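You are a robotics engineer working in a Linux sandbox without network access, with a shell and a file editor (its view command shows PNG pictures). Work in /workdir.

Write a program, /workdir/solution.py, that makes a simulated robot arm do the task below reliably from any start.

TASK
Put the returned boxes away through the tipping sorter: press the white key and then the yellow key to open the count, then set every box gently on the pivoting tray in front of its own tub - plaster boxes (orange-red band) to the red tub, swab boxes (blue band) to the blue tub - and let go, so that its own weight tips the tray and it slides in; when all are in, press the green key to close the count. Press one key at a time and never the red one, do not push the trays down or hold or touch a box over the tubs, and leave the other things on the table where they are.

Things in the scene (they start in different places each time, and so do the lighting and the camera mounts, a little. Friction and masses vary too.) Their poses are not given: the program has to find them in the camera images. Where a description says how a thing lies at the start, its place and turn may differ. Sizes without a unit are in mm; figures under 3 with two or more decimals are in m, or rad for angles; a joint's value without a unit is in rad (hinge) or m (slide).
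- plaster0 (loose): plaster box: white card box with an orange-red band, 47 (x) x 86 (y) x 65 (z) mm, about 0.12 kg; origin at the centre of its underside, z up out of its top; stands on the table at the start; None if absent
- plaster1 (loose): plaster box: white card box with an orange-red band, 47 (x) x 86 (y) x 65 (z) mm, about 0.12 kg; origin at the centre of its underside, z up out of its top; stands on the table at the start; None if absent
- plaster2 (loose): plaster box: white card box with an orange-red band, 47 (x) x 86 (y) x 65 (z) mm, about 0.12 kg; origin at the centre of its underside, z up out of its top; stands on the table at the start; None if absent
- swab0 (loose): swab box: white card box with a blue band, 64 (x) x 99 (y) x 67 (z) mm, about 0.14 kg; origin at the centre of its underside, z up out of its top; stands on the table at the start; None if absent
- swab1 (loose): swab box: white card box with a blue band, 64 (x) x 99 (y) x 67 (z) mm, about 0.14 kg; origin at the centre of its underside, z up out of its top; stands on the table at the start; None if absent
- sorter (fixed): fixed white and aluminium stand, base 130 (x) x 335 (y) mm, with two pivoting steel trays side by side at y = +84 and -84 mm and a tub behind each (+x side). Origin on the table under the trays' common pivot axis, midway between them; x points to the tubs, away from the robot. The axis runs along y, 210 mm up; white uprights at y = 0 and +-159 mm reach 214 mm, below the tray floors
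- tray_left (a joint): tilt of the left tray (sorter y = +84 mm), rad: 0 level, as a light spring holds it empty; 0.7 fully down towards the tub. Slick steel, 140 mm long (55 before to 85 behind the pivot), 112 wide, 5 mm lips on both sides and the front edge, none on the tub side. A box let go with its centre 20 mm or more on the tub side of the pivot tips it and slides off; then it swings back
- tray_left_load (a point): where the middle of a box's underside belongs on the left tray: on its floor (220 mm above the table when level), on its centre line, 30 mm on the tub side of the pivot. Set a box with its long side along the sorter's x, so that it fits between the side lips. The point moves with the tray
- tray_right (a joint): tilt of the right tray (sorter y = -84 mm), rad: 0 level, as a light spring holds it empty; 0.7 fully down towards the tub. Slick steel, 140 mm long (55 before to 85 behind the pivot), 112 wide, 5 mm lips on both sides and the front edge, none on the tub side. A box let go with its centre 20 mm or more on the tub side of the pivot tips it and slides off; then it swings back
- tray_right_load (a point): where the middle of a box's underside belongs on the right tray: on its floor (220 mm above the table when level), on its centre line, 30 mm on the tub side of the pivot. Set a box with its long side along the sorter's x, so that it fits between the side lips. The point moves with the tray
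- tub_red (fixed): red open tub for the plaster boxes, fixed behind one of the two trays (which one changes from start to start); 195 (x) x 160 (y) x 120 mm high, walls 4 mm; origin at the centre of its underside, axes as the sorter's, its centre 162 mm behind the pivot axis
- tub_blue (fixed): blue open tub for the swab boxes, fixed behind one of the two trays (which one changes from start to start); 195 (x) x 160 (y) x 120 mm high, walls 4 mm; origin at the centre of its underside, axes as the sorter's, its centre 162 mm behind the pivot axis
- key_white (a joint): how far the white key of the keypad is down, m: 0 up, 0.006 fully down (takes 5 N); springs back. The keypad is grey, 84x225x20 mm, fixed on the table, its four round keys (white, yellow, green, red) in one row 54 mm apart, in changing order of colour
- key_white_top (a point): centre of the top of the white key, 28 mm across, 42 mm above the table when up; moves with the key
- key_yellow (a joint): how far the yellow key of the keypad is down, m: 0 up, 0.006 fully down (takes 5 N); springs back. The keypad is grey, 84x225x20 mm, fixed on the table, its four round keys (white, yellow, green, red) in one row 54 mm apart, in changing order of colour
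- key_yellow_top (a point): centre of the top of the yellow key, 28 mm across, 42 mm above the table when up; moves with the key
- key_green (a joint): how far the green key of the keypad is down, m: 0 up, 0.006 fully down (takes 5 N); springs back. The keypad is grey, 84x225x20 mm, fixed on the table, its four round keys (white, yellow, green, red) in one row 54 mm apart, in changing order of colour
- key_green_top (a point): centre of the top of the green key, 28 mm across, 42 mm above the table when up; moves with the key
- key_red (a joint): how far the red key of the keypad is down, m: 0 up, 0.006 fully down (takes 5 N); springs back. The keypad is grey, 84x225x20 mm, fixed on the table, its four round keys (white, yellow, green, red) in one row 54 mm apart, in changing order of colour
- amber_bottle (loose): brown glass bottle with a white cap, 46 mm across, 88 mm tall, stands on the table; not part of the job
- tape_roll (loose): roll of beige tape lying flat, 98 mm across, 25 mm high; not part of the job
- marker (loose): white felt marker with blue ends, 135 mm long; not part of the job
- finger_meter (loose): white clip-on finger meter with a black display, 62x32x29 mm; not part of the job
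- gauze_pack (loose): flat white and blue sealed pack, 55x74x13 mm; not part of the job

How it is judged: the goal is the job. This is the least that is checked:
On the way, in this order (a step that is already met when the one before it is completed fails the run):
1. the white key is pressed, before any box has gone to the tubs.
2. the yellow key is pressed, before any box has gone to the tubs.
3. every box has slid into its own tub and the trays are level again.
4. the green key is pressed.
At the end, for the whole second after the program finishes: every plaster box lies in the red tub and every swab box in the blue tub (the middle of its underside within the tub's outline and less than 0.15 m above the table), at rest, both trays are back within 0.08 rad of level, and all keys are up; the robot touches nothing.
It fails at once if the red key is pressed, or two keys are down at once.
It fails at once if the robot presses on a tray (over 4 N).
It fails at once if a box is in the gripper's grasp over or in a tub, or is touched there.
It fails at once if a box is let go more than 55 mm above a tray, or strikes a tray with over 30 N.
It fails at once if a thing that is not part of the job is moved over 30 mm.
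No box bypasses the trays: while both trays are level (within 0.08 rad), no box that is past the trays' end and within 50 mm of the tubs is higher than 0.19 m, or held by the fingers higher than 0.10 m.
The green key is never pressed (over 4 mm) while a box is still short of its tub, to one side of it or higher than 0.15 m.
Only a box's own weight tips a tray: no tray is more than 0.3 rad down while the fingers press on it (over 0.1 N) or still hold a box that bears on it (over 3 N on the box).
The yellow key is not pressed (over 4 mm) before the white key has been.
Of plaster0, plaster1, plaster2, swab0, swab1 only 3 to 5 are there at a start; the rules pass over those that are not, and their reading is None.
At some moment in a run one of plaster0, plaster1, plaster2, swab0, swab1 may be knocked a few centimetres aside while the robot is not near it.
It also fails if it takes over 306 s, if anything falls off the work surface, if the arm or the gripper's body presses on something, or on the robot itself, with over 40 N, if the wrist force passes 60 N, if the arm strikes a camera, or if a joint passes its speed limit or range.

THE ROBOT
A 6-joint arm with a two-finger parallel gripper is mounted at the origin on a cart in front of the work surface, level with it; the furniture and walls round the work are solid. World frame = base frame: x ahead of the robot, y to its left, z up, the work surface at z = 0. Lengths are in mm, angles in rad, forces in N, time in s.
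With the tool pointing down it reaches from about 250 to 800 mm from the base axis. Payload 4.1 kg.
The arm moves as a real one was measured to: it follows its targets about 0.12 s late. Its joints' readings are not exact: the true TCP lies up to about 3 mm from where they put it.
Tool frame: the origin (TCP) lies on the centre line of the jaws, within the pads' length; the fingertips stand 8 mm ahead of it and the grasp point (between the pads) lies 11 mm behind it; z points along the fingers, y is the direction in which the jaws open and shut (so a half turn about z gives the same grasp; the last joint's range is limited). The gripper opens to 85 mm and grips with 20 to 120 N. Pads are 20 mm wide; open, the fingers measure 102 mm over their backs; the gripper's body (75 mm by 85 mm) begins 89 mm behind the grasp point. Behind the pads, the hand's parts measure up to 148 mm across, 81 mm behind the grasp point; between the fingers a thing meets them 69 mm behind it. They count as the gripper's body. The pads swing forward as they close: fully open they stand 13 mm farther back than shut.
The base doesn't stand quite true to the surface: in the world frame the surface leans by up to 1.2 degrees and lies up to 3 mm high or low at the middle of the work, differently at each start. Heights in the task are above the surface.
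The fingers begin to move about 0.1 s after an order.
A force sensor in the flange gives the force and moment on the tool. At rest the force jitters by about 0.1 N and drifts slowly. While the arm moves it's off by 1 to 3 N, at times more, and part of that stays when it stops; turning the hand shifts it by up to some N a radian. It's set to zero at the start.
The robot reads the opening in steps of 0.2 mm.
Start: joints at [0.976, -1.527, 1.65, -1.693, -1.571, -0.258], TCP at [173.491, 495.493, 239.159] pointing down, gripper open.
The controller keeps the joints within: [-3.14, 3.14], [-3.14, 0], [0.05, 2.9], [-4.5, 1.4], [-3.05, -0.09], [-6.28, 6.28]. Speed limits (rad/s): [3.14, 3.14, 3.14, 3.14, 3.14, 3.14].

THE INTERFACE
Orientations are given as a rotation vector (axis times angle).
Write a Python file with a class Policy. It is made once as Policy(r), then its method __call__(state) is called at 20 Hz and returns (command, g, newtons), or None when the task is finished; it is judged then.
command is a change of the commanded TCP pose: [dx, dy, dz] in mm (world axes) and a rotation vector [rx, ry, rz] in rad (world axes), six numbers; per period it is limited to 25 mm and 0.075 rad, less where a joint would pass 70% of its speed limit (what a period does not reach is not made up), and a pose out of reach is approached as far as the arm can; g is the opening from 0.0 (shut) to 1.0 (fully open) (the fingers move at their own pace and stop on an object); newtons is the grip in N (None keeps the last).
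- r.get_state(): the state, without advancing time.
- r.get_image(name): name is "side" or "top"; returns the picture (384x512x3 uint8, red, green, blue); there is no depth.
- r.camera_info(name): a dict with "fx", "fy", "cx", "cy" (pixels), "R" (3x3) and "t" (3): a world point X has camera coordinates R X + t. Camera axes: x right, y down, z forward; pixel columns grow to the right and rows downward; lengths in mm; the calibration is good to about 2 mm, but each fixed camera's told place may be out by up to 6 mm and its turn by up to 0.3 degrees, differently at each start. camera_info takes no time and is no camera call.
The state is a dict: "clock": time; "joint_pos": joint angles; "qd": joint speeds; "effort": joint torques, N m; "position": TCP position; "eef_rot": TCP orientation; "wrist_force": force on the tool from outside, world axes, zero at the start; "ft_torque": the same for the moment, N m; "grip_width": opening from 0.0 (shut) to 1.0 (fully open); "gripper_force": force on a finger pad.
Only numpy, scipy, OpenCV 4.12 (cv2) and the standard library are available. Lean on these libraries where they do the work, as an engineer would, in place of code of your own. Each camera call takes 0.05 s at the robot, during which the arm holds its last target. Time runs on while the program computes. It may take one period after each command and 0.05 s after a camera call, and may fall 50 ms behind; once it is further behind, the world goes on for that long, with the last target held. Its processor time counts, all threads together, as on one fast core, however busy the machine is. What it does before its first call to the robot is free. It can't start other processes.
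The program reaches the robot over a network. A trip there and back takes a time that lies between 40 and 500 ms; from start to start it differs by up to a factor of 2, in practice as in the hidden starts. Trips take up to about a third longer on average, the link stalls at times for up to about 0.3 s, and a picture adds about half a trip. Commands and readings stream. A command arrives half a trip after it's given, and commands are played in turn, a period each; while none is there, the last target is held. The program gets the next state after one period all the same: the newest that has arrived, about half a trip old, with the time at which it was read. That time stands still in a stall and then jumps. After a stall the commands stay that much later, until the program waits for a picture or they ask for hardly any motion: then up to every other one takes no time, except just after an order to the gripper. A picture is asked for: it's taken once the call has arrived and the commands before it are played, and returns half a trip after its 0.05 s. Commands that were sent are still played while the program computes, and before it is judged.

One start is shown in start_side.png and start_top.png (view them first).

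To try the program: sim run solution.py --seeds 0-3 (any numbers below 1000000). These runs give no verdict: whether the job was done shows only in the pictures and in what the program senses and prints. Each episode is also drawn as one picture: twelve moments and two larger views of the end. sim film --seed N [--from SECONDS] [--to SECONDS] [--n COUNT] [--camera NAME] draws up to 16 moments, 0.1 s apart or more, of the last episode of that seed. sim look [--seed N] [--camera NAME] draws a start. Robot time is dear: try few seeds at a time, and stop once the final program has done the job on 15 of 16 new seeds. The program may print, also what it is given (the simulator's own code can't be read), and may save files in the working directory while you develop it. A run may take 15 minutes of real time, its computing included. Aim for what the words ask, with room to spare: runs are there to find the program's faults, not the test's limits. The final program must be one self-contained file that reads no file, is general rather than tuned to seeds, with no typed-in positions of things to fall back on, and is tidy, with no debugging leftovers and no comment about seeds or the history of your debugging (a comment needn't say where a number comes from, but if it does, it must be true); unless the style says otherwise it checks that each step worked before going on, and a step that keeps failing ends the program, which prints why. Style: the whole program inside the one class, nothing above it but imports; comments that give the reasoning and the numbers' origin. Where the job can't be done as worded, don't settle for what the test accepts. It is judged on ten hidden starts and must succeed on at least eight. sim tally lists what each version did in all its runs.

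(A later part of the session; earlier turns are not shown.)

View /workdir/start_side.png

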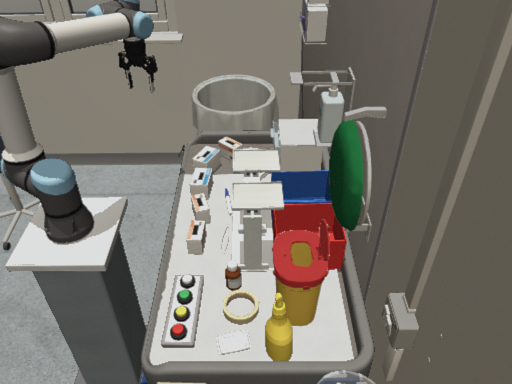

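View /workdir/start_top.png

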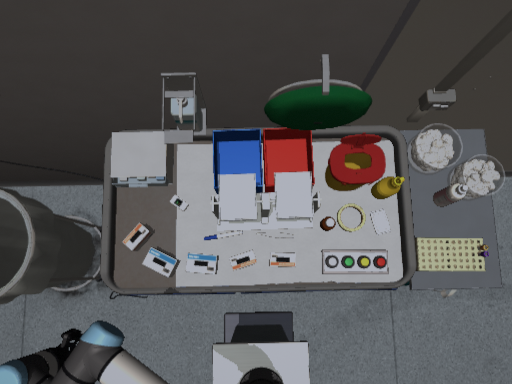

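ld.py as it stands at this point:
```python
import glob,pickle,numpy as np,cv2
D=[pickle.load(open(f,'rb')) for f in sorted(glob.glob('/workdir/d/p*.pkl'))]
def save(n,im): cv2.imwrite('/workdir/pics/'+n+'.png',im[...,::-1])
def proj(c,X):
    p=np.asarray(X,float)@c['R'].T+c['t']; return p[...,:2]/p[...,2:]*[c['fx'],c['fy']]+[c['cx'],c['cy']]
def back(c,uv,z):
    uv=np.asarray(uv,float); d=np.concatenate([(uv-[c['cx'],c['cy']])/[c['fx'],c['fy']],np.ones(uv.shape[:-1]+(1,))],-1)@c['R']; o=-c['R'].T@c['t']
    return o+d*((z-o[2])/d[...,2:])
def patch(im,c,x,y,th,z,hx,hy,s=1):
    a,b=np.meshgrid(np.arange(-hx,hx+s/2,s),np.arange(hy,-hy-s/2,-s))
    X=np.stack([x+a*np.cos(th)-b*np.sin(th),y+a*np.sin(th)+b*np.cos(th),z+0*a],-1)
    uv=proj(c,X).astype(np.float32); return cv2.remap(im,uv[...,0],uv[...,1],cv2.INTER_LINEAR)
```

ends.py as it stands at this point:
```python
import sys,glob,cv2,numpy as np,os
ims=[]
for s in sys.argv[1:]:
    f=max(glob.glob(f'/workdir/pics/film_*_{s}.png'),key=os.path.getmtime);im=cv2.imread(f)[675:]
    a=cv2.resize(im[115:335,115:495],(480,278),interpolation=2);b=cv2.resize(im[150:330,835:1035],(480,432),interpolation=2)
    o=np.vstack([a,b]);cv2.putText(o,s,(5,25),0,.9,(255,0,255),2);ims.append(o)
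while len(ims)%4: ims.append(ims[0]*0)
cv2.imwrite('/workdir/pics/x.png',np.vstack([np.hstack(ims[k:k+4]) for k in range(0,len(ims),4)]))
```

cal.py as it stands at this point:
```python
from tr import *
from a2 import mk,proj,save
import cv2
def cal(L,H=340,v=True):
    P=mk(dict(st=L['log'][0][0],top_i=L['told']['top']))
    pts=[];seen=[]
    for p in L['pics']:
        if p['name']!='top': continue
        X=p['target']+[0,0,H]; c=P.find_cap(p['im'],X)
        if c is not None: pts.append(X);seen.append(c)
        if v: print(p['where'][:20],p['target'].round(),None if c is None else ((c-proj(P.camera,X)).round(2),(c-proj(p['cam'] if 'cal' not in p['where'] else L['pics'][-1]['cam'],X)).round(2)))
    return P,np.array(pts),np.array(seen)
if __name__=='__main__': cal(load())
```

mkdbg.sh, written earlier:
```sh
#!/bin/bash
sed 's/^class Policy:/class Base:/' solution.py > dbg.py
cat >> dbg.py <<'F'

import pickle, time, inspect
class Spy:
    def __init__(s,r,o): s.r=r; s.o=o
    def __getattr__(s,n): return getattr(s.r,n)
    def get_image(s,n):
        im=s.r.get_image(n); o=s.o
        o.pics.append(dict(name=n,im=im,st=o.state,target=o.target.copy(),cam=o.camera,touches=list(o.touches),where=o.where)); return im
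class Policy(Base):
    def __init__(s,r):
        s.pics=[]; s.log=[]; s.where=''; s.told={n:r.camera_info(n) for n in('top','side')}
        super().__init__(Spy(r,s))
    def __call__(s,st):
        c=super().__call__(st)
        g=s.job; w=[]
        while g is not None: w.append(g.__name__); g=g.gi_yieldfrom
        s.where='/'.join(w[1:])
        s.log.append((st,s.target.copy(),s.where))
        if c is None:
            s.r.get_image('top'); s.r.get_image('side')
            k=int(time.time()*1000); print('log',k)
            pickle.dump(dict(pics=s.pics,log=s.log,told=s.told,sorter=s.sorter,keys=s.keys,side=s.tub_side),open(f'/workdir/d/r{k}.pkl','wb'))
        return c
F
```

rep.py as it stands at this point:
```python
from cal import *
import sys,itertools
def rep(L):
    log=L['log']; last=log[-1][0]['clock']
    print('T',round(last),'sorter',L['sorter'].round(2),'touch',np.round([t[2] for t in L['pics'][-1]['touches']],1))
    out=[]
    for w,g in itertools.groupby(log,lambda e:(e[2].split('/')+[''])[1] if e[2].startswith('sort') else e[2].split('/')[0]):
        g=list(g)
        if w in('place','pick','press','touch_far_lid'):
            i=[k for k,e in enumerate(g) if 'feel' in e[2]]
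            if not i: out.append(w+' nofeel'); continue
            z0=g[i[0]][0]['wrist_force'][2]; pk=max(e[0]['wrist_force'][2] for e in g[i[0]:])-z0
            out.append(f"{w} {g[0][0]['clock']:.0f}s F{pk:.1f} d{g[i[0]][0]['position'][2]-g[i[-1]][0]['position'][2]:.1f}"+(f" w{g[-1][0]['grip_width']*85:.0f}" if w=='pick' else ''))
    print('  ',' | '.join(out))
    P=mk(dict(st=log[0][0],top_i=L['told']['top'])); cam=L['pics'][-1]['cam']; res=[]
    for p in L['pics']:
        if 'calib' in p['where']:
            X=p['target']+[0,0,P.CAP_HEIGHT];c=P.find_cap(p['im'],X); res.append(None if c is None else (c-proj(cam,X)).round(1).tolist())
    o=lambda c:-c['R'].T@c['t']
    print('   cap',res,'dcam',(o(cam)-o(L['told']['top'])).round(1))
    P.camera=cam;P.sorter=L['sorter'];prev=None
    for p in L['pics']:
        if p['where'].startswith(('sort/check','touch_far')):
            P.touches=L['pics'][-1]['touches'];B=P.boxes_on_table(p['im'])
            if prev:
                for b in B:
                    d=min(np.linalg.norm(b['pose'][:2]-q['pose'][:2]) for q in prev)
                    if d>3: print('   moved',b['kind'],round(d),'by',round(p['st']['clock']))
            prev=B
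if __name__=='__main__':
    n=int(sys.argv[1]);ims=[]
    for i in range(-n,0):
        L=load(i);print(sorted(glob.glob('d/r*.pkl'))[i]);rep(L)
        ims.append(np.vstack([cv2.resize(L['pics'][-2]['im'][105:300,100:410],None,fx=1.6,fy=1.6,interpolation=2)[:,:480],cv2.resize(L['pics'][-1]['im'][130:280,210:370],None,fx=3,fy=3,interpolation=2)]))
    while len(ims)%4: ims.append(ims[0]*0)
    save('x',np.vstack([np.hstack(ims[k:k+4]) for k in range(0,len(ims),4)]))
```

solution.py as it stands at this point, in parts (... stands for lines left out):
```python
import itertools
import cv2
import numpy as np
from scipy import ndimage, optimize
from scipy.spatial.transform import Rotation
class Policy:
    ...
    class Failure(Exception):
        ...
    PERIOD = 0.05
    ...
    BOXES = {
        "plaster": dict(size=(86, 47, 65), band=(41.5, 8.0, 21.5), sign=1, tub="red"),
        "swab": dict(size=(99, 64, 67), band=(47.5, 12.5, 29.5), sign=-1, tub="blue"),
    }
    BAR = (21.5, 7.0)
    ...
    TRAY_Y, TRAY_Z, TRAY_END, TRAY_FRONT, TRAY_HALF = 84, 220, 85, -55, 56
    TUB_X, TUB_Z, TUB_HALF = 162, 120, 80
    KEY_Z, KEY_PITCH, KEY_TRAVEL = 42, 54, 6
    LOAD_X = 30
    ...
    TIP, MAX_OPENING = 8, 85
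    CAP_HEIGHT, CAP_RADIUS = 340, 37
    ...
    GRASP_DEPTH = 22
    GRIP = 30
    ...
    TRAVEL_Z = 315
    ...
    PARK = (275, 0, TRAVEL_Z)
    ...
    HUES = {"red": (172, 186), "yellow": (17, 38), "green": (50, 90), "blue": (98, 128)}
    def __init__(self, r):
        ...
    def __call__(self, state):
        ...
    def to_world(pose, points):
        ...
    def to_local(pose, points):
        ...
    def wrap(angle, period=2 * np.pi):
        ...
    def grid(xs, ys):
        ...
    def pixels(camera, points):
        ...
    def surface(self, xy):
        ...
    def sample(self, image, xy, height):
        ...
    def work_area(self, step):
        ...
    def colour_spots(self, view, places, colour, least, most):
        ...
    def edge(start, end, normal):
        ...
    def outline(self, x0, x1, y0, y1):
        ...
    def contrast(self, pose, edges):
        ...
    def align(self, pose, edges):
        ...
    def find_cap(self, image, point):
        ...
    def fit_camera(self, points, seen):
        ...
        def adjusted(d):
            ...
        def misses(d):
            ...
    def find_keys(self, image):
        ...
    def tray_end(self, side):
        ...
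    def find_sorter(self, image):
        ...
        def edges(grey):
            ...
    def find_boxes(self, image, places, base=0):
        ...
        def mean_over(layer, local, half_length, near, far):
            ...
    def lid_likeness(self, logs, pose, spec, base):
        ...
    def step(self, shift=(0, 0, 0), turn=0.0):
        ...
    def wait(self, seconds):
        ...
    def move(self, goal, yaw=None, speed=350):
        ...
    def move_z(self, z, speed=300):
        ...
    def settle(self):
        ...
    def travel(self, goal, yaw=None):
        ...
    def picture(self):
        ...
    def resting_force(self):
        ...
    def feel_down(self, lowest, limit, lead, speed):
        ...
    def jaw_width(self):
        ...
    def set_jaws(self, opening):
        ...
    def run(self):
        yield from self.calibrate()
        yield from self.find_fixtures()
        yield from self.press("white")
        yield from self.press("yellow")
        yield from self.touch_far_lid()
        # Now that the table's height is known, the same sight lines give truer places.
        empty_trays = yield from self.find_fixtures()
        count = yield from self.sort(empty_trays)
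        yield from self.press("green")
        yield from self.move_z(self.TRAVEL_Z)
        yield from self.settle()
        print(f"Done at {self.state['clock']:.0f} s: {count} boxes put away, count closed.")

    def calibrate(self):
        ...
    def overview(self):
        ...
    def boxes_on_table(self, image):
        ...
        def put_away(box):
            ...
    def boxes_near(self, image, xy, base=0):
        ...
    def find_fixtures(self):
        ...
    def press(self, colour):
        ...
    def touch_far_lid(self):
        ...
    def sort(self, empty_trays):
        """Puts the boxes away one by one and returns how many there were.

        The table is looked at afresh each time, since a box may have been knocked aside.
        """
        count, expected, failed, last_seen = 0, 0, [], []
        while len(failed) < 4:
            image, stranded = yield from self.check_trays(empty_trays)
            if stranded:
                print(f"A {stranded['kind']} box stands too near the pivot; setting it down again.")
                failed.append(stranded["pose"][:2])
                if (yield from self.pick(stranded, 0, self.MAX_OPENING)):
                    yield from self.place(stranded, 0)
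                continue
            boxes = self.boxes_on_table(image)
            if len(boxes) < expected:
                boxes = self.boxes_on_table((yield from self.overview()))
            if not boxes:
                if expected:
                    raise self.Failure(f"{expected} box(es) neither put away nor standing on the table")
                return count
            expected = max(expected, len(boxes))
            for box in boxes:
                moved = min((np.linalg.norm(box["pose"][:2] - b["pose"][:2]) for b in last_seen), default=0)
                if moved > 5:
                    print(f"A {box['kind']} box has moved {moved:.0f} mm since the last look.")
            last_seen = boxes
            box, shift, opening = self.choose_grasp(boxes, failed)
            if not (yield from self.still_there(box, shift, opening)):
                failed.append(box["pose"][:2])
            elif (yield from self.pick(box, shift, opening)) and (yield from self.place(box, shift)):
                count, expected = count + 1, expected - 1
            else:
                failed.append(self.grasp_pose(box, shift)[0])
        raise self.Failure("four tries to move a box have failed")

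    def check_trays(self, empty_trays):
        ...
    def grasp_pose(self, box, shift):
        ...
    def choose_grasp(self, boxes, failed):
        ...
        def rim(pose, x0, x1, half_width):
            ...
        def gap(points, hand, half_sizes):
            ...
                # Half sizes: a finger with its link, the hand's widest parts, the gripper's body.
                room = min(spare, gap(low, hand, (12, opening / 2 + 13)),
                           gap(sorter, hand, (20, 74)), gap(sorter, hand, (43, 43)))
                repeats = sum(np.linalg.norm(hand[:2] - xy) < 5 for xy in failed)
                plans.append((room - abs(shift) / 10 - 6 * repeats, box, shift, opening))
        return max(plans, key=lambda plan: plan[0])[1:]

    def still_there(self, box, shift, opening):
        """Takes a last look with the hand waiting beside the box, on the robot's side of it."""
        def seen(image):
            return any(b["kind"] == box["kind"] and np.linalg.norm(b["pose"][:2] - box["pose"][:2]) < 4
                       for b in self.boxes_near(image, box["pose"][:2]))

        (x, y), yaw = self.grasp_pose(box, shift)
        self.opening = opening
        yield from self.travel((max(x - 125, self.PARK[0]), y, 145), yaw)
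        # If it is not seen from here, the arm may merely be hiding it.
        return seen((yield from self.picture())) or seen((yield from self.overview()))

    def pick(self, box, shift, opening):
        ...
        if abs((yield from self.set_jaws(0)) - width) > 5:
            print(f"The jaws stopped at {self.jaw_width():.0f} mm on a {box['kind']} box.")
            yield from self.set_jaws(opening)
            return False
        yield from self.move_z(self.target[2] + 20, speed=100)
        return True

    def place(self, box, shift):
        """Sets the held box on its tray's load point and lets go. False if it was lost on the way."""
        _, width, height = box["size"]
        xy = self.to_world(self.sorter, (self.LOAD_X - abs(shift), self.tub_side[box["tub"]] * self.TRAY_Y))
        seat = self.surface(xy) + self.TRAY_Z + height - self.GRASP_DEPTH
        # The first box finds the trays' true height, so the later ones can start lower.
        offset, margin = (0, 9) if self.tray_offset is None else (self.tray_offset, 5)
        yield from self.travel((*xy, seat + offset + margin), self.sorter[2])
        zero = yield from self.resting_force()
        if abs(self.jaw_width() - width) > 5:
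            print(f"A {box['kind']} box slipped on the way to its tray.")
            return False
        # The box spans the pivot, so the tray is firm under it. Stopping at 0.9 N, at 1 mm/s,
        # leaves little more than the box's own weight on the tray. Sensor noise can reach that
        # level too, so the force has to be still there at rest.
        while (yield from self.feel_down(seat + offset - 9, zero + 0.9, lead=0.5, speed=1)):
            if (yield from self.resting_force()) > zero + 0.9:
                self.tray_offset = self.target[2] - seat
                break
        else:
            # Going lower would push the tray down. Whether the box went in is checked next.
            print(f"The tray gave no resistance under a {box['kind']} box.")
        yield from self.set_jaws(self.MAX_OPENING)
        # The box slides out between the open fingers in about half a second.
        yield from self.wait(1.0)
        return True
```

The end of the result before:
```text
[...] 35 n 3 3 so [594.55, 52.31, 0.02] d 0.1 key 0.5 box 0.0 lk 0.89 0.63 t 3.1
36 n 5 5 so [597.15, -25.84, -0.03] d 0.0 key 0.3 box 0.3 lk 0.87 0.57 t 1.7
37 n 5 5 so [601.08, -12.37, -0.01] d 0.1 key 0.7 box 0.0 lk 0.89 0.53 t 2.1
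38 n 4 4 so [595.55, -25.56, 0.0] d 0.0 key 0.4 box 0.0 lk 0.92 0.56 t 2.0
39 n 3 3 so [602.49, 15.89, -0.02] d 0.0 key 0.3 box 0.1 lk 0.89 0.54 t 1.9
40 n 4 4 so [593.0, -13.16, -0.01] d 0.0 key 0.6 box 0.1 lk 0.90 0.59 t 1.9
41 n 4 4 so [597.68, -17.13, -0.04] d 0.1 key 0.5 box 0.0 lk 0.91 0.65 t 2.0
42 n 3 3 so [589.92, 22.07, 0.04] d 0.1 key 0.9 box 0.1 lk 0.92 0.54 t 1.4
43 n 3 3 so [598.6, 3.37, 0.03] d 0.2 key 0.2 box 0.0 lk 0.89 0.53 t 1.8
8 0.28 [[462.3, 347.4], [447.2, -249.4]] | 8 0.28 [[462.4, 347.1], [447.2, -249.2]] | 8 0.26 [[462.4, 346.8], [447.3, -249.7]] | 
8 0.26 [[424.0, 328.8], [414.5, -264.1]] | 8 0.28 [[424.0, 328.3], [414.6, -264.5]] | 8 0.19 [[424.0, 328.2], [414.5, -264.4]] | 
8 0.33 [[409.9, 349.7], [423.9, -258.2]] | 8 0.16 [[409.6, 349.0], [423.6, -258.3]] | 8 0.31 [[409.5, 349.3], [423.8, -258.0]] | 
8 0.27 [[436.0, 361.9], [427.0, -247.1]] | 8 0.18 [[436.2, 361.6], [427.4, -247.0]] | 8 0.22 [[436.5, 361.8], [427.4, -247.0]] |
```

```bash
cd /workdir; for s in 300 301 318 319; do f=$(sim look --seed $s --camera top | cut -d' ' -f2); python3 -c "
from ld import *
im=cv2.resize(cv2.imread('$f')[...,::-1],(512,384)).astype(int);print($s,int(np.argmin([np.abs(im-d['top']).mean() for d in D])))"; done | tee /tmp/m; S=$(awk '$2==15||$2==32{printf "%s%s",c,$1;c=","}' /tmp/m); sim run solution.py --seeds $S,400,401,402,403,404,405 | grep -v -e drawn -e printed; python3 ends.py ${S//,/ } 400 401 402 403 404 405
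```

View /workdir/pics/x.png

```text
300 15
301 16
318 32
319 33
seed 300: ran (189.17 s, 9.21 s of it while the program computed)
  peaks (forces smoothed over 0.04 s; joint_speed as a share of its limit): {'wrist_N': 12.42, 'joint_speed': 0.45}
    Done at 188 s: 5 boxes put away, count closed.
seed 318: ran (190.52 s, 10.11 s of it while the program computed)
  peaks (forces smoothed over 0.04 s; joint_speed as a share of its limit): {'wrist_N': 12.34, 'joint_speed': 0.52}
    Done at 189 s: 5 boxes put away, count closed.
seed 400: ran (167.28 s, 9.15 s of it while the program computed)
  peaks (forces smoothed over 0.04 s; joint_speed as a share of its limit): {'wrist_N': 11.74, 'joint_speed': 0.35}
    Done at 166 s: 4 boxes put away, count closed.
seed 401: ran (165.72 s, 7.52 s of it while the program computed)
  peaks (forces smoothed over 0.04 s; joint_speed as a share of its limit): {'wrist_N': 12.42, 'joint_speed': 0.45}
    Done at 164 s: 4 boxes put away, count closed.
seed 402: ran (186.95 s, 10.36 s of it while the program computed)
  peaks (forces smoothed over 0.04 s; joint_speed as a share of its limit): {'wrist_N': 11.24, 'joint_speed': 0.43}
    Stopped at 186 s: the tray at the blue tub is not clear and level, and a box over a tub may not be touched
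seed 403: ran (176.56 s, 9.07 s of it while the program computed)
  peaks (forces smoothed over 0.04 s; joint_speed as a share of its limit): {'wrist_N': 14.31, 'joint_speed': 0.55}
    Done at 175 s: 4 boxes put away, count closed.
seed 404: ran (139.6 s, 6.85 s of it while the program computed)
  peaks (forces smoothed over 0.04 s; joint_speed as a share of its limit): {'wrist_N': 11.67, 'joint_speed': 0.53}
    Done at 138 s: 3 boxes put away, count closed.
seed 405: ran (170.29 s, 9.67 s of it while the program computed)
  peaks (forces smoothed over 0.04 s; joint_speed as a share of its limit): {'wrist_N': 11.09, 'joint_speed': 0.5}
    A swab box has moved 67 mm since the last look.
    Done at 169 s: 4 boxes put away, count closed.
8 run
```

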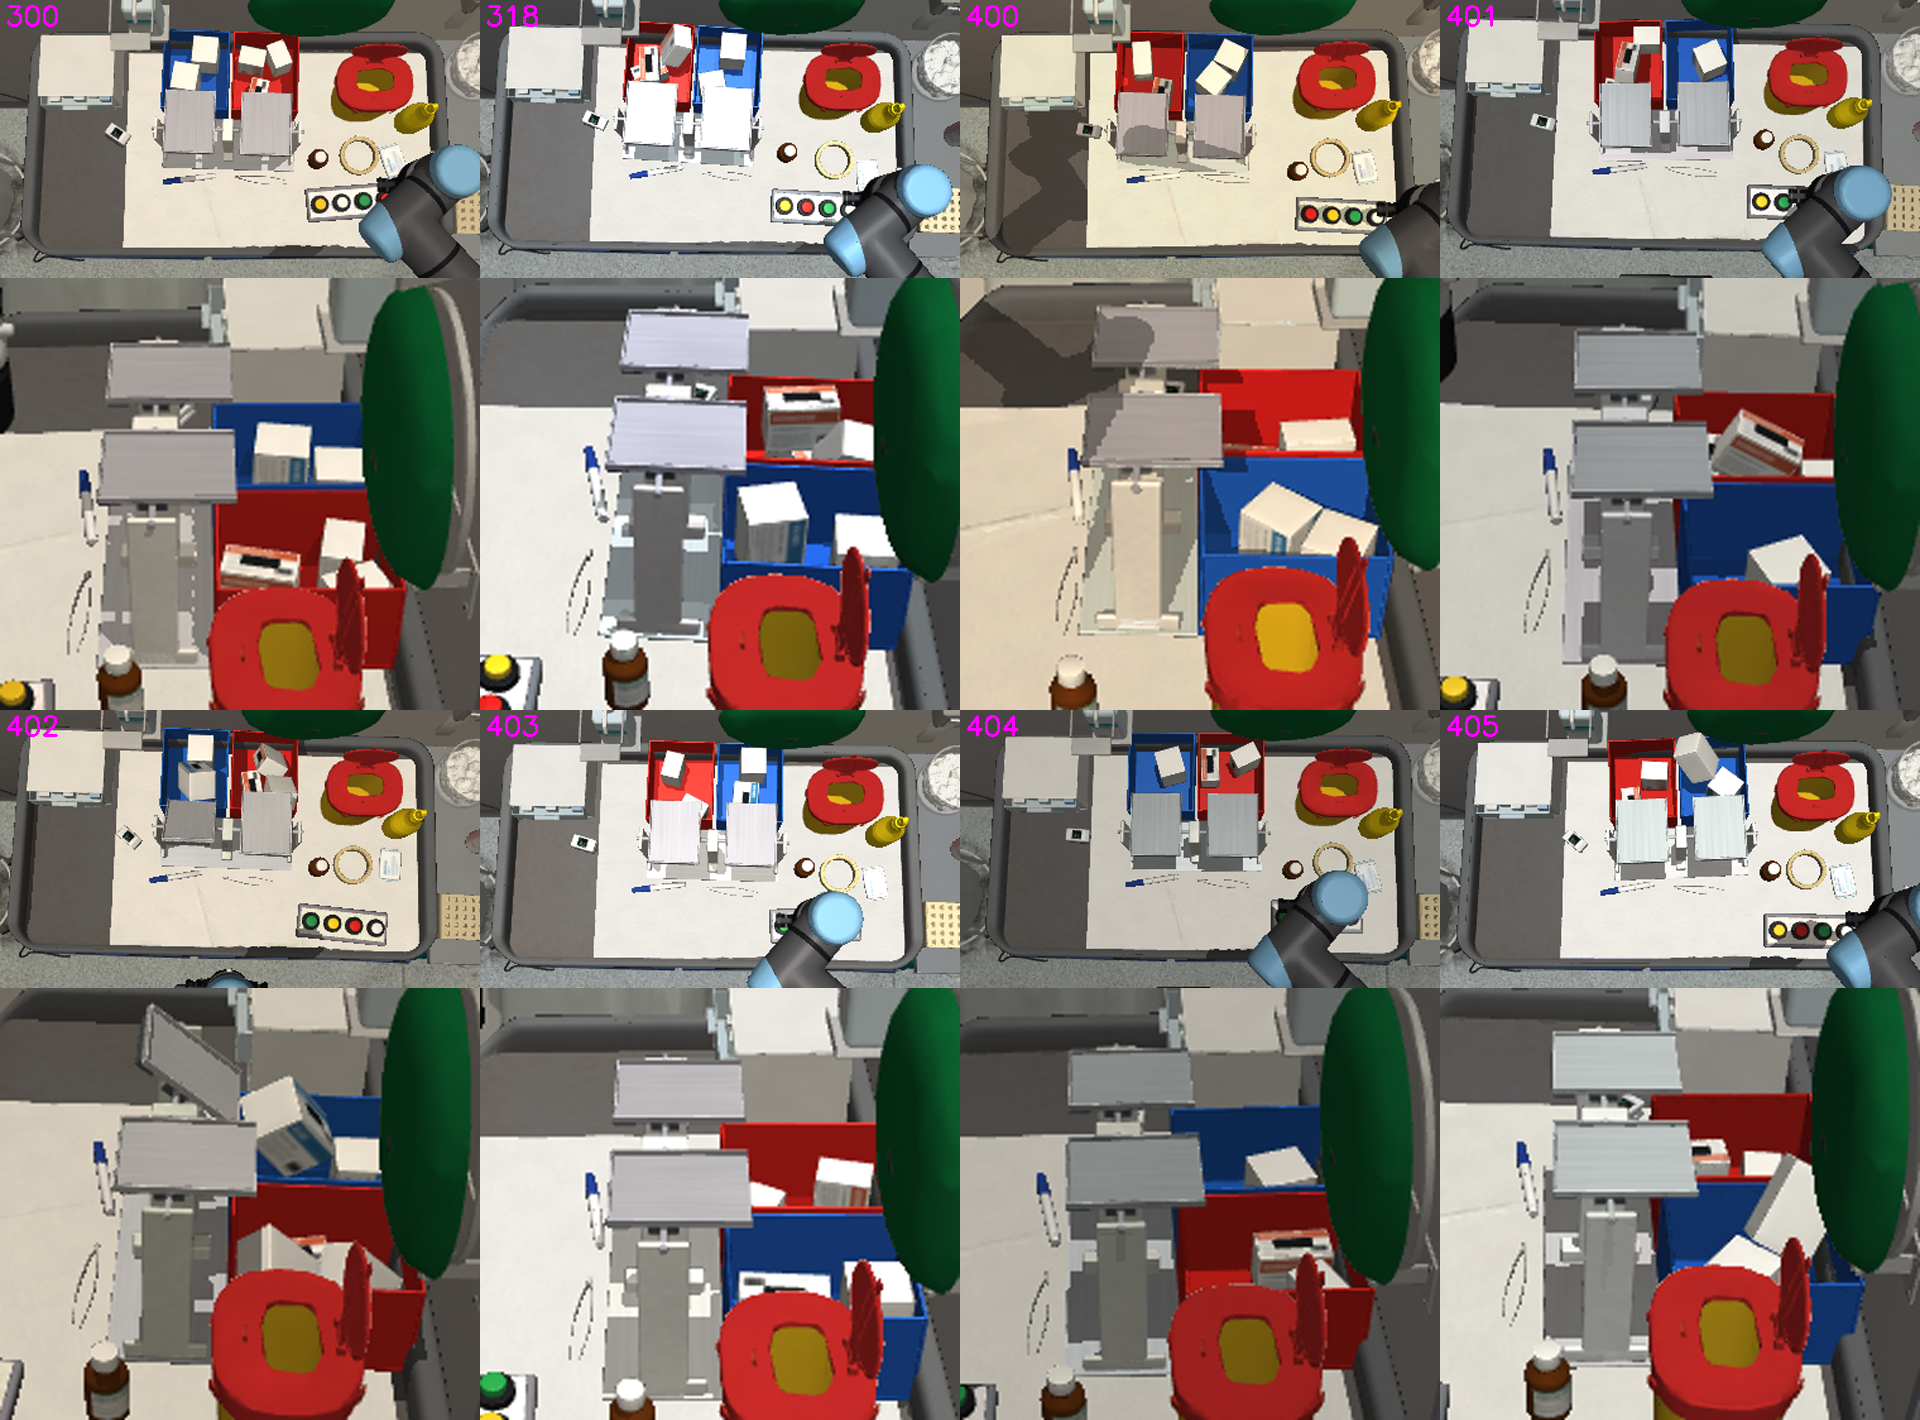

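```bash
cd /workdir; which gcc cc g++ clang tcc; python3 -c "import numba" ; sim film --seed 402 --from 166 --to 172 --n 16 --camera side; sim film --seed 405 --from 100 --to 160 --n 12 --camera top; python3 -c "
import cv2,glob,os
f=max(glob.glob('pics/film_*_405.png'),key=os.path.getmtime);im=cv2.imread(f)[675:]
import numpy as np
cv2.imwrite('pics/x.png',np.hstack([cv2.resize(im[110:250,230:370],None,fx=6,fy=6,interpolation=2),cv2.resize(im[170:310,890:1030],None,fx=6,fy=6,interpolation=2)]))"
```

View /workdir/pics/x.png

```text
picture: /workdir/pics/part_2_402.png
picture: /workdir/pics/part_3_405.png
which: no gcc in (/usr/local/sbin:/usr/local/bin:/usr/sbin:/usr/bin:/sbin:/bin)
which: no cc in (/usr/local/sbin:/usr/local/bin:/usr/sbin:/usr/bin:/sbin:/bin)
which: no g++ in (/usr/local/sbin:/usr/local/bin:/usr/sbin:/usr/bin:/sbin:/bin)
which: no clang in (/usr/local/sbin:/usr/local/bin:/usr/sbin:/usr/bin:/sbin:/bin)
which: no tcc in (/usr/local/sbin:/usr/local/bin:/usr/sbin:/usr/bin:/sbin:/bin)
Traceback (most recent call last):
  File "<string>", line 1, in <module>
    import numba
ModuleNotFoundError: No module named 'numba'
```

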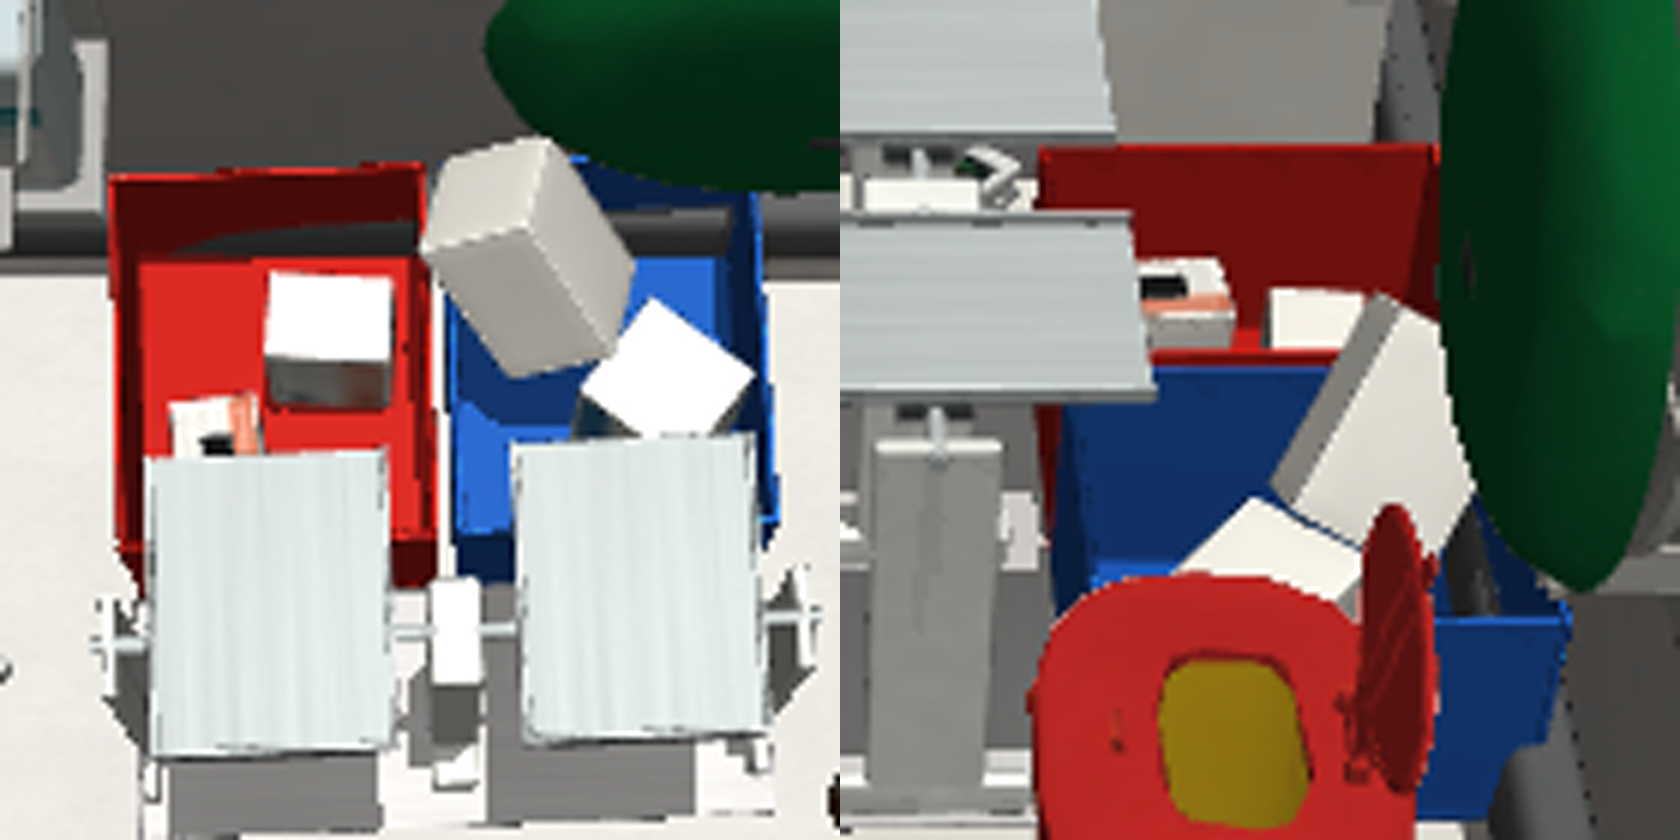

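```bash
cd /workdir; cat > toy.py <<'E'
import numpy as np,itertools,sys
from multiprocessing import Pool
f=np.float32
def pts(h,n=5):
    P=set()
    for ax in range(3):
        for s in itertools.product((-1,1),repeat=2):
            for t in np.linspace(-1,1,n+1):
                p=list(s);p.insert(ax,t);P.add(tuple(np.round(p,4)))
    return (np.array(sorted(P))*h).astype(f)
def rot(w):
    a=np.linalg.norm(w,axis=1)[:,None,None]+1e-9;K=np.zeros((len(w),3,3),f);K[:,0,1]=-w[:,2];K[:,0,2]=w[:,1];K[:,1,2]=-w[:,0];K=(K-K.transpose(0,2,1))/a
    return (np.eye(3)+np.sin(a)*K+(1-np.cos(a))*K@K).astype(f)
class B:
    def __init__(s,N,p,h,off=(0,0,0),P=None):
        s.p=np.tile(np.array(p,f),(N,1));s.R=np.tile(np.eye(3,dtype=f),(N,1,1));s.v=np.zeros((N,3),f);s.w=s.v.copy();s.h=np.array(h,f);s.off=np.array(off,f);s.P=P;s.F=np.zeros((N,3));s.T=s.F.copy();s.static=True
def run(a):
    kind,plan,seed,N=a;g=np.random.default_rng(seed);dt=.0008
    h=np.array((.0495,.032,.0335) if kind=='s' else (.043,.0235,.0325));m=.14 if kind=='s' else .12
    I=m/3*np.array([h[1]**2+h[2]**2,h[0]**2+h[2]**2,h[0]**2+h[1]**2])
    mu=g.uniform(.35,1.,N);mut=g.uniform(.06,.2,N);Jt=g.uniform(1.5e-4,4e-4,N);damp=g.uniform(5e-4,2.5e-3,N);pre=g.uniform(.008,.016,N);zeta=g.uniform(.25,.8,N);om=130.
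    st=[B(N,(.16,0,-.05+.004),(1,1,.05)),B(N,(.2555+.01,0,0),(.01,.1,.12)),B(N,(.0685-.01,0,0),(.01,.1,.12)),B(N,(.16,.086,0),(.11,.01,.12)),B(N,(.16,-.086,0),(.11,.01,.12))]
    tray=B(N,(0,0,.21),(.07,.056,.008),(.015,0,.002),np.array([(.085,y,.01) for y in np.linspace(-.056,.056,12)],f));tray.static=False
    th=np.zeros(N);thd=np.zeros(N);boxes=[];S={};first=None;bad=np.zeros(N,bool);jam=bad.copy()
    def hit(A,X,C,mu,key):
        L=X-C.p[:,None] if C.static else (X-C.p[:,None])@C.R-C.off
        d=C.h-np.abs(L);i,j=np.nonzero((d[...,0]>0)&(d[...,1]>0)&(d[...,2]>0))
        if key not in S:S[key]=[np.zeros(X.shape,f),(i[:0],j[:0])]
        buf,old=S[key];s=buf[i,j];buf[old]=0;S[key][1]=(i,j)
        if not len(i):return
        d=d[i,j];ax=d.argmin(1);k=np.arange(len(i));n=C.R[i,:,ax]*np.sign(L[i,j,ax])[:,None];d=d[k,ax];x=X[i,j]
        ra=x-A.p[i];rc=x-C.p[i];v=A.v[i]+np.cross(A.w[i],ra)-C.v[i]-np.cross(C.w[i],rc)
        w=m/np.bincount(i,minlength=N)[i]*.6;vn=(v*n).sum(1);Fn=np.maximum(w*(om*om*d*2-2*zeta[i]*om*vn),0)
        vt=v-vn[:,None]*n;s=s+vt*dt;s-=(s*n).sum(1)[:,None]*n;Ft=-(w*om*om)[:,None]*s-(w*om)[:,None]*vt
        q=np.minimum(1,mu[i]*Fn/(np.linalg.norm(Ft,axis=1)+1e-9))[:,None];buf[i,j]=s*q;Fo=Fn[:,None]*n+Ft*q
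        np.add.at(A.F,i,Fo);np.add.at(A.T,i,np.cross(ra,Fo))
        if not C.static:np.add.at(C.F,i,-Fo);np.add.at(C.T,i,-np.cross(rc,Fo))
    for n,(x,y) in enumerate(plan):
        if isinstance(y,str):
            amp=float(y[1:]);lanes=np.array([-amp,0,amp]) if y[0]=='b' else np.array([-amp,amp])
            cost=sum(np.exp(-((lanes[None]/1e3-b.p[:,1:2])/(1.5*h[1]))**2) for b in boxes);y=lanes[cost.argmin(1)]
        b=B(N,(0,0,.22+h[2]),h,P=pts(h));b.static=False;b.p[:,0]=(x+g.normal(0,1.5,N))/1e3;b.p[:,1]=(y+g.normal(0,1.5,N))/1e3
        b.R=rot(np.c_[np.zeros((N,2)),g.normal(0,.02,N)]);b.w[:,2]=g.normal(0,.25,N);b.v[:,1]=g.normal(0,.01,N);boxes.append(b)
        for t in range(int(1.3/dt)):
            for q in boxes+[tray]:q.F[:]=0;q.T[:]=0
            Xt=tray.p[:,None]+tray.P@tray.R.transpose(0,2,1)
            for ia,A in enumerate(boxes):
                X=A.p[:,None]+A.P@A.R.transpose(0,2,1)
                for ic,C in enumerate(st):hit(A,X,C,mu,(ia,'s',ic))
                for ic,C in enumerate(boxes):
                    if C is not A:hit(A,X,C,mu,(ia,ic))
                if A is b:hit(A,X,tray,mut,(ia,'t'));hit(tray,Xt,A,mut,('t',ia))
            for A in boxes:
                A.v+=(A.F/m+[0,0,-9.81])*dt;wl=np.einsum('nji,nj->ni',A.R,A.w);Tl=np.einsum('nji,nj->ni',A.R,A.T)
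                wl+=(Tl-np.cross(wl,I*wl))/I*dt;A.w=np.einsum('nij,nj->ni',A.R,wl).astype(f);A.p+=A.v*dt;A.R=rot(A.w*dt)@A.R
            thd+=(tray.T[:,1]-pre*(1+.5*th)-damp*thd)/Jt*dt;th+=thd*dt;o=(th<0)|(th>.7);thd[o]=0;th=th.clip(0,.7)
            tray.R=rot(np.c_[0*th,th,0*th]);tray.w[:,1]=thd
        jam|=th>.08
        if first is None:first=f"1st: on end {(np.abs(b.R[:,2,0])>.9).mean():.2f} x {np.percentile(b.p[:,0]*1e3,[10,50,90]).round()} ysd {b.p[:,1].std()*1e3:.0f}"
    for A in boxes:
        u=A.p-A.R[:,:,2]*h[2];bad|=(u[:,2]>.15)|(np.abs(u[:,0]-.162)>.0975)|(np.abs(u[:,1])>.08)
    return f"{kind} {plan} jam {jam.mean():.3f} high {(bad&~jam).mean():.3f} | {first}"
if __name__=='__main__':
    jobs=eval(sys.argv[1]);N=int(sys.argv[2])
    for r in Pool(4).imap(run,[(k,p,1,N) for k,p in jobs]):print(r,flush=True)
E
export OMP_NUM_THREADS=1 OPENBLAS_NUM_THREADS=1; time python3 toy.py "[('s',[(30,0),(30,0)]),('s',[(30,18),(30,-18)]),('s',[(30,18),(30,'a18')]),('s',[(25,0),(25,0)]),('s',[(38,0),(38,0)]),('s',[(25,18),(38,-18)]),('s',[(38,18),(25,-18)]),('s',[(38,18),(38,-18)]),('p',[(30,0)]*3),('p',[(30,26),(30,-26),(30,0)]),('p',[(30,26),(30,-26),(30,26)]),('p',[(30,26),(30,-26),(30,'b26')])]" 400
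```

```text
s [(30, 0), (30, 0)] jam 0.000 high 0.043 | 1st: on end 0.77 x [192. 219. 222.] ysd 8
s [(30, 18), (30, -18)] jam 0.000 high 0.010 | 1st: on end 0.76 x [194. 219. 222.] ysd 9
s [(30, 18), (30, 'a18')] jam 0.000 high 0.005 | 1st: on end 0.76 x [194. 219. 222.] ysd 9
s [(25, 0), (25, 0)] jam 0.000 high 0.043 | 1st: on end 0.49 x [187. 205. 222.] ysd 9
s [(38, 0), (38, 0)] jam 0.003 high 0.128 | 1st: on end 0.56 x [184. 206. 222.] ysd 5
s [(25, 18), (38, -18)] jam 0.000 high 0.030 | 1st: on end 0.49 x [187. 205. 222.] ysd 10
s [(38, 18), (25, -18)] jam 0.000 high 0.030 | 1st: on end 0.55 x [186. 206. 222.] ysd 8
s [(38, 18), (38, -18)] jam 0.000 high 0.022 | 1st: on end 0.55 x [186. 206. 222.] ysd 8
p [(30, 0), (30, 0), (30, 0)] jam 0.007 high 0.087 | 1st: on end 0.43 x [171. 207. 221.] ysd 6
p [(30, 26), (30, -26), (30, 0)] jam 0.000 high 0.020 | 1st: on end 0.42 x [170. 208. 221.] ysd 9
p [(30, 26), (30, -26), (30, 26)] jam 0.000 high 0.018 | 1st: on end 0.42 x [170. 208. 221.] ysd 9
p [(30, 26), (30, -26), (30, 'b26')] jam 0.000 high 0.020 | 1st: on end 0.42 x [170. 208. 221.] ysd 9

real	2m35.053s
user	9m6.450s
sys	0m52.652s
```

```bash
cd /workdir; export OMP_NUM_THREADS=1 OPENBLAS_NUM_THREADS=1; sed 's/mut=g.uniform(.06,.2,N)/mut=g.uniform(.12,.3,N)/; s/g.normal(0,.25,N)/g.normal(0,.8,N)/; s/zeta=g.uniform(.25,.8,N);om=130./zeta=g.uniform(.15,.6,N);om=200./; s/dt=.0008/dt=.0006/; s/g.normal(0,.02,N)/g.normal(0,.04,N)/' toy.py > toy2.py; python3 toy2.py "[('s',[(30,0),(30,0)]),('s',[(30,17),(30,-17)]),('s',[(30,17),(30,'a17')]),('s',[(26,17),(26,-17)]),('p',[(30,0)]*3),('p',[(30,25),(30,-25),(30,0)]),('p',[(30,25),(30,-25),(30,25)]),('p',[(30,25),(30,'b25'),(30,'b25')]),('p',[(30,25),(30,25),(30,-25)]),('p',[(30,0),(30,25),(30,-25)]),('p',[(30,25),(30,0),(30,-25)]),('p',[(30,25),(30,-25),(30,-25)])]" 600
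```

```text
s [(30, 0), (30, 0)] jam 0.000 high 0.083 | 1st: on end 0.60 x [148. 201. 221.] ysd 16
s [(30, 17), (30, -17)] jam 0.000 high 0.047 | 1st: on end 0.60 x [146. 201. 221.] ysd 17
s [(30, 17), (30, 'a17')] jam 0.000 high 0.030 | 1st: on end 0.60 x [146. 201. 221.] ysd 17
s [(26, 17), (26, -17)] jam 0.000 high 0.053 | 1st: on end 0.54 x [140. 199. 220.] ysd 16
p [(30, 0), (30, 0), (30, 0)] jam 0.038 high 0.095 | 1st: on end 0.56 x [135. 192. 213.] ysd 13
p [(30, 25), (30, -25), (30, 0)] jam 0.000 high 0.055 | 1st: on end 0.54 x [139. 196. 217.] ysd 16
p [(30, 25), (30, -25), (30, 25)] jam 0.000 high 0.063 | 1st: on end 0.54 x [139. 196. 217.] ysd 16
p [(30, 25), (30, 'b25'), (30, 'b25')] jam 0.002 high 0.045 | 1st: on end 0.54 x [139. 196. 217.] ysd 16
p [(30, 25), (30, 25), (30, -25)] jam 0.003 high 0.063 | 1st: on end 0.54 x [139. 196. 217.] ysd 16
p [(30, 0), (30, 25), (30, -25)] jam 0.002 high 0.045 | 1st: on end 0.56 x [135. 192. 213.] ysd 13
p [(30, 25), (30, 0), (30, -25)] jam 0.012 high 0.037 | 1st: on end 0.54 x [139. 196. 217.] ysd 16
p [(30, 25), (30, -25), (30, -25)] jam 0.003 high 0.068 | 1st: on end 0.54 x [139. 196. 217.] ysd 16
```

```bash
cd /workdir; python3 - <<'E'
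s=open('solution.py').read()
def rp(a,b):
    global s
    assert s.count(a)==1,a
    s=s.replace(a,b)
rp('''                    yield from self.place(stranded, 0)
''','''                    yield from self.place(stranded, 0, self.choose_lane(stranded, empty, image))
''')
rp('''            box, shift, opening = self.choose_grasp(boxes, failed)
''','''            box, shift, opening = self.choose_grasp(boxes, failed)
            lane = self.choose_lane(box, empty, image)
''')
rp("(yield from self.place(box, shift)):","(yield from self.place(box, shift, lane)):")
s=s.replace("empty_trays","empty")
rp('''        """Puts the boxes away one by one and returns how many there were.

        The table is''','''        """Puts the boxes away one by one and returns how many there were.

        `empty` is the overview with nothing yet on the trays or in the tubs.
        The table is''')
rp('''    def still_there(''','''    def choose_lane(self, box, empty, image):
        """How far from its tray's centre line to set a box, so that it slides into free space.

        Boxes sent down one line land on each other, and can wedge the tray down or end on the
        tub's rim. So they take the emptiest of three lanes, a side lane first. The side lanes
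        keep 7 mm from the tray's edge, for the lip and some 2 mm of placing error.
        """
        width = box["size"][1]
        inside = self.grid(np.arange(self.TUB_X - 90, self.TUB_X + 91, 3.0),
                           np.arange(5 - self.TUB_HALF, self.TUB_HALF - 4, 3.0))
        places = self.to_world(self.sorter, inside + (0, self.tub_side[box["tub"]] * self.TRAY_Y))
        # White card takes the colour out of the tub; its top is some 80 mm up however it lies.
        before, now = (cv2.cvtColor(self.sample(i, places, 80), cv2.COLOR_RGB2HSV)[..., 1] for i in (empty, image))
        filled = inside[(before > 75) & (now < before / 2)][:, 1]
        side = self.TRAY_HALF - width / 2 - 7
        return min((side, -side, 0), key=lambda lane: np.exp(-((filled - lane) / (0.6 * width)) ** 2).sum())

    def still_there(''')
rp('''    def place(self, box, shift):
        """Sets the held box on its tray's load point and lets go. False if it was lost on the way."""
        _, width, height = box["size"]
        xy = self.to_world(self.sorter, (self.LOAD_X - abs(shift), self.tub_side[box["tub"]] * self.TRAY_Y))
''','''    def place(self, box, shift, lane):
        """Sets the held box on its tray, in a lane, and lets go. False if it was lost on the way."""
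        _, width, height = box["size"]
        across = self.tub_side[box["tub"]] * self.TRAY_Y + lane
        xy = self.to_world(self.sorter, (self.LOAD_X - abs(shift), across))
''')
rp('''        # The first box finds the trays' true height, so the later ones can start lower.
        offset, margin = (0, 9) if self.tray_offset is None else (self.tray_offset, 5)
''','''        # The first box finds the trays' true height; later ones start just above the 5 mm lips.
        offset, margin = (0, 10) if self.tray_offset is None else (self.tray_offset, 7)
''')
open('solution.py','w').write(s)
E
./mkdbg.sh; sim run dbg.py --seeds 402,405,6 | grep -v -e drawn -e printed; python3 rep.py 3; python3 - <<'E'
from cal import *
rows=[]
for i in(-3,-2,-1):
    L=load(i);P=mk(dict(st=L['log'][0][0],top_i=L['pics'][-1]['cam']));P.sorter=L['sorter']
    import itertools
    print([P.to_local(P.sorter,list(g)[-1][1][:2]).round().tolist() for w,g in itertools.groupby(L['log'],lambda e:e[2].startswith('sort/place')) if w])
    ims=[cv2.resize(p['im'][115:225,190:320],None,fx=3,fy=3,interpolation=2) for p in L['pics'] if p['where'].startswith('sort/check')]
    rows.append(np.hstack((ims+[ims[0]*0]*5)[:5]))
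save('y',np.vstack(rows))
E
```

View /workdir/pics/y.png

```text
seed 402: ran (198.46 s, 8.4 s of it while the program computed)
  peaks (forces smoothed over 0.04 s; joint_speed as a share of its limit): {'wrist_N': 12.31, 'joint_speed': 0.42}
    Done at 197 s: 5 boxes put away, count closed.
    log 1799225476290
seed 405: ran (176.7 s, 8.68 s of it while the program computed)
  peaks (forces smoothed over 0.04 s; joint_speed as a share of its limit): {'wrist_N': 11.9, 'joint_speed': 0.5}
    A swab box has moved 67 mm since the last look.
    Done at 175 s: 4 boxes put away, count closed.
    log 1799225458580
seed 6: ran (194.92 s, 8.31 s of it while the program computed)
  peaks (forces smoothed over 0.04 s; joint_speed as a share of its limit): {'wrist_N': 14.41, 'joint_speed': 0.47}
    Done at 193 s: 5 boxes put away, count closed.
    log 1799225506534
3 run
d/r1799225458580.pkl
T 175 sorter [ 6.036e+02 -1.121e+01  4.000e-02] touch [-2.7 -3.  -2.8 -2.8]
   press 15s F11.4 d23.0 | touch_far_lid 35s F2.9 d19.6 | pick 55s F7.6 d33.5 w45 | place 63s F2.0 d6.3 | pick 82s F7.5 d33.6 w45 | place 90s F2.3 d6.7 | pick 108s F7.2 d33.3 w62 | place 117s F2.6 d6.3 | pick 138s F6.6 d33.6 w62 | place 146s F2.0 d7.8 | press 163s F10.0 d12.1
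   cap [[-0.3, -0.0], [0.2, -0.1], [0.5, -0.0], [-0.9, -0.0], [-0.2, -0.1], [0.7, 0.3], [-0.1, -0.2], [0.1, 0.3]] dcam [4.4 5.5 0.3]
   moved swab 67 by 78
d/r1799225476290.pkl
T 197 sorter [ 6.0375e+02 -3.0000e-02 -1.0000e-02] touch [ 6.7  5.1 -3.8  4.3]
   press 15s F10.3 d14.8 | touch_far_lid 33s F2.8 d18.7 | pick 54s F14.2 d33.3 w46 | place 62s F2.4 d7.3 | pick 81s F16.0 d33.4 w45 | place 90s F2.0 d5.4 | pick 106s F9.2 d33.3 w45 | place 115s F2.3 d7.2 | pick 134s F13.1 d33.3 w62 | place 142s F2.0 d7.2 | pick 161s F19.4 d33.5 w62 | place 169s F2.2 d6.9 | press 185s F11.6 d12.0
   cap [[-0.1, -0.1], [-0.0, -0.1], [0.1, 0.0], [-0.6, 0.0], [-0.2, -0.1], [0.3, 0.3], [0.0, -0.2], [0.3, 0.3]] dcam [ 5.5 -0.3  1.5]
d/r1799225506534.pkl
T 193 sorter [606.55  47.92   0.  ] touch [4.8 4.5 6.6 4.7]
   press 15s F12.8 d15.5 | touch_far_lid 31s F1.3 d12.8 | pick 50s F8.9 d33.2 w46 | place 58s F2.1 d10.3 | pick 79s F7.5 d33.2 w46 | place 87s F2.4 d7.1 | pick 106s F6.7 d33.2 w46 | place 113s F2.2 d6.7 | pick 133s F6.5 d33.3 w62 | place 141s F2.2 d7.4 | pick 161s F6.9 d33.4 w62 | place 169s F1.9 d5.1 | press 182s F12.0 d11.8
   cap [[-0.4, 0.0], [0.2, -0.0], [0.4, 0.1], [-0.8, -0.0], [-0.1, -0.2], [0.5, 0.2], [-0.1, -0.0], [0.1, -0.0]] dcam [ 2.1  1.4 -2.8]
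[[30.0, 110.0], [30.0, 109.0], [30.0, -67.0], [30.0, -101.0]]
[[30.0, -58.0], [30.0, -58.0], [30.0, -59.0], [30.0, 101.0], [30.0, 101.0]]
[[30.0, -59.0], [30.0, -58.0], [30.0, -109.0], [30.0, 101.0], [30.0, 101.0]]
```

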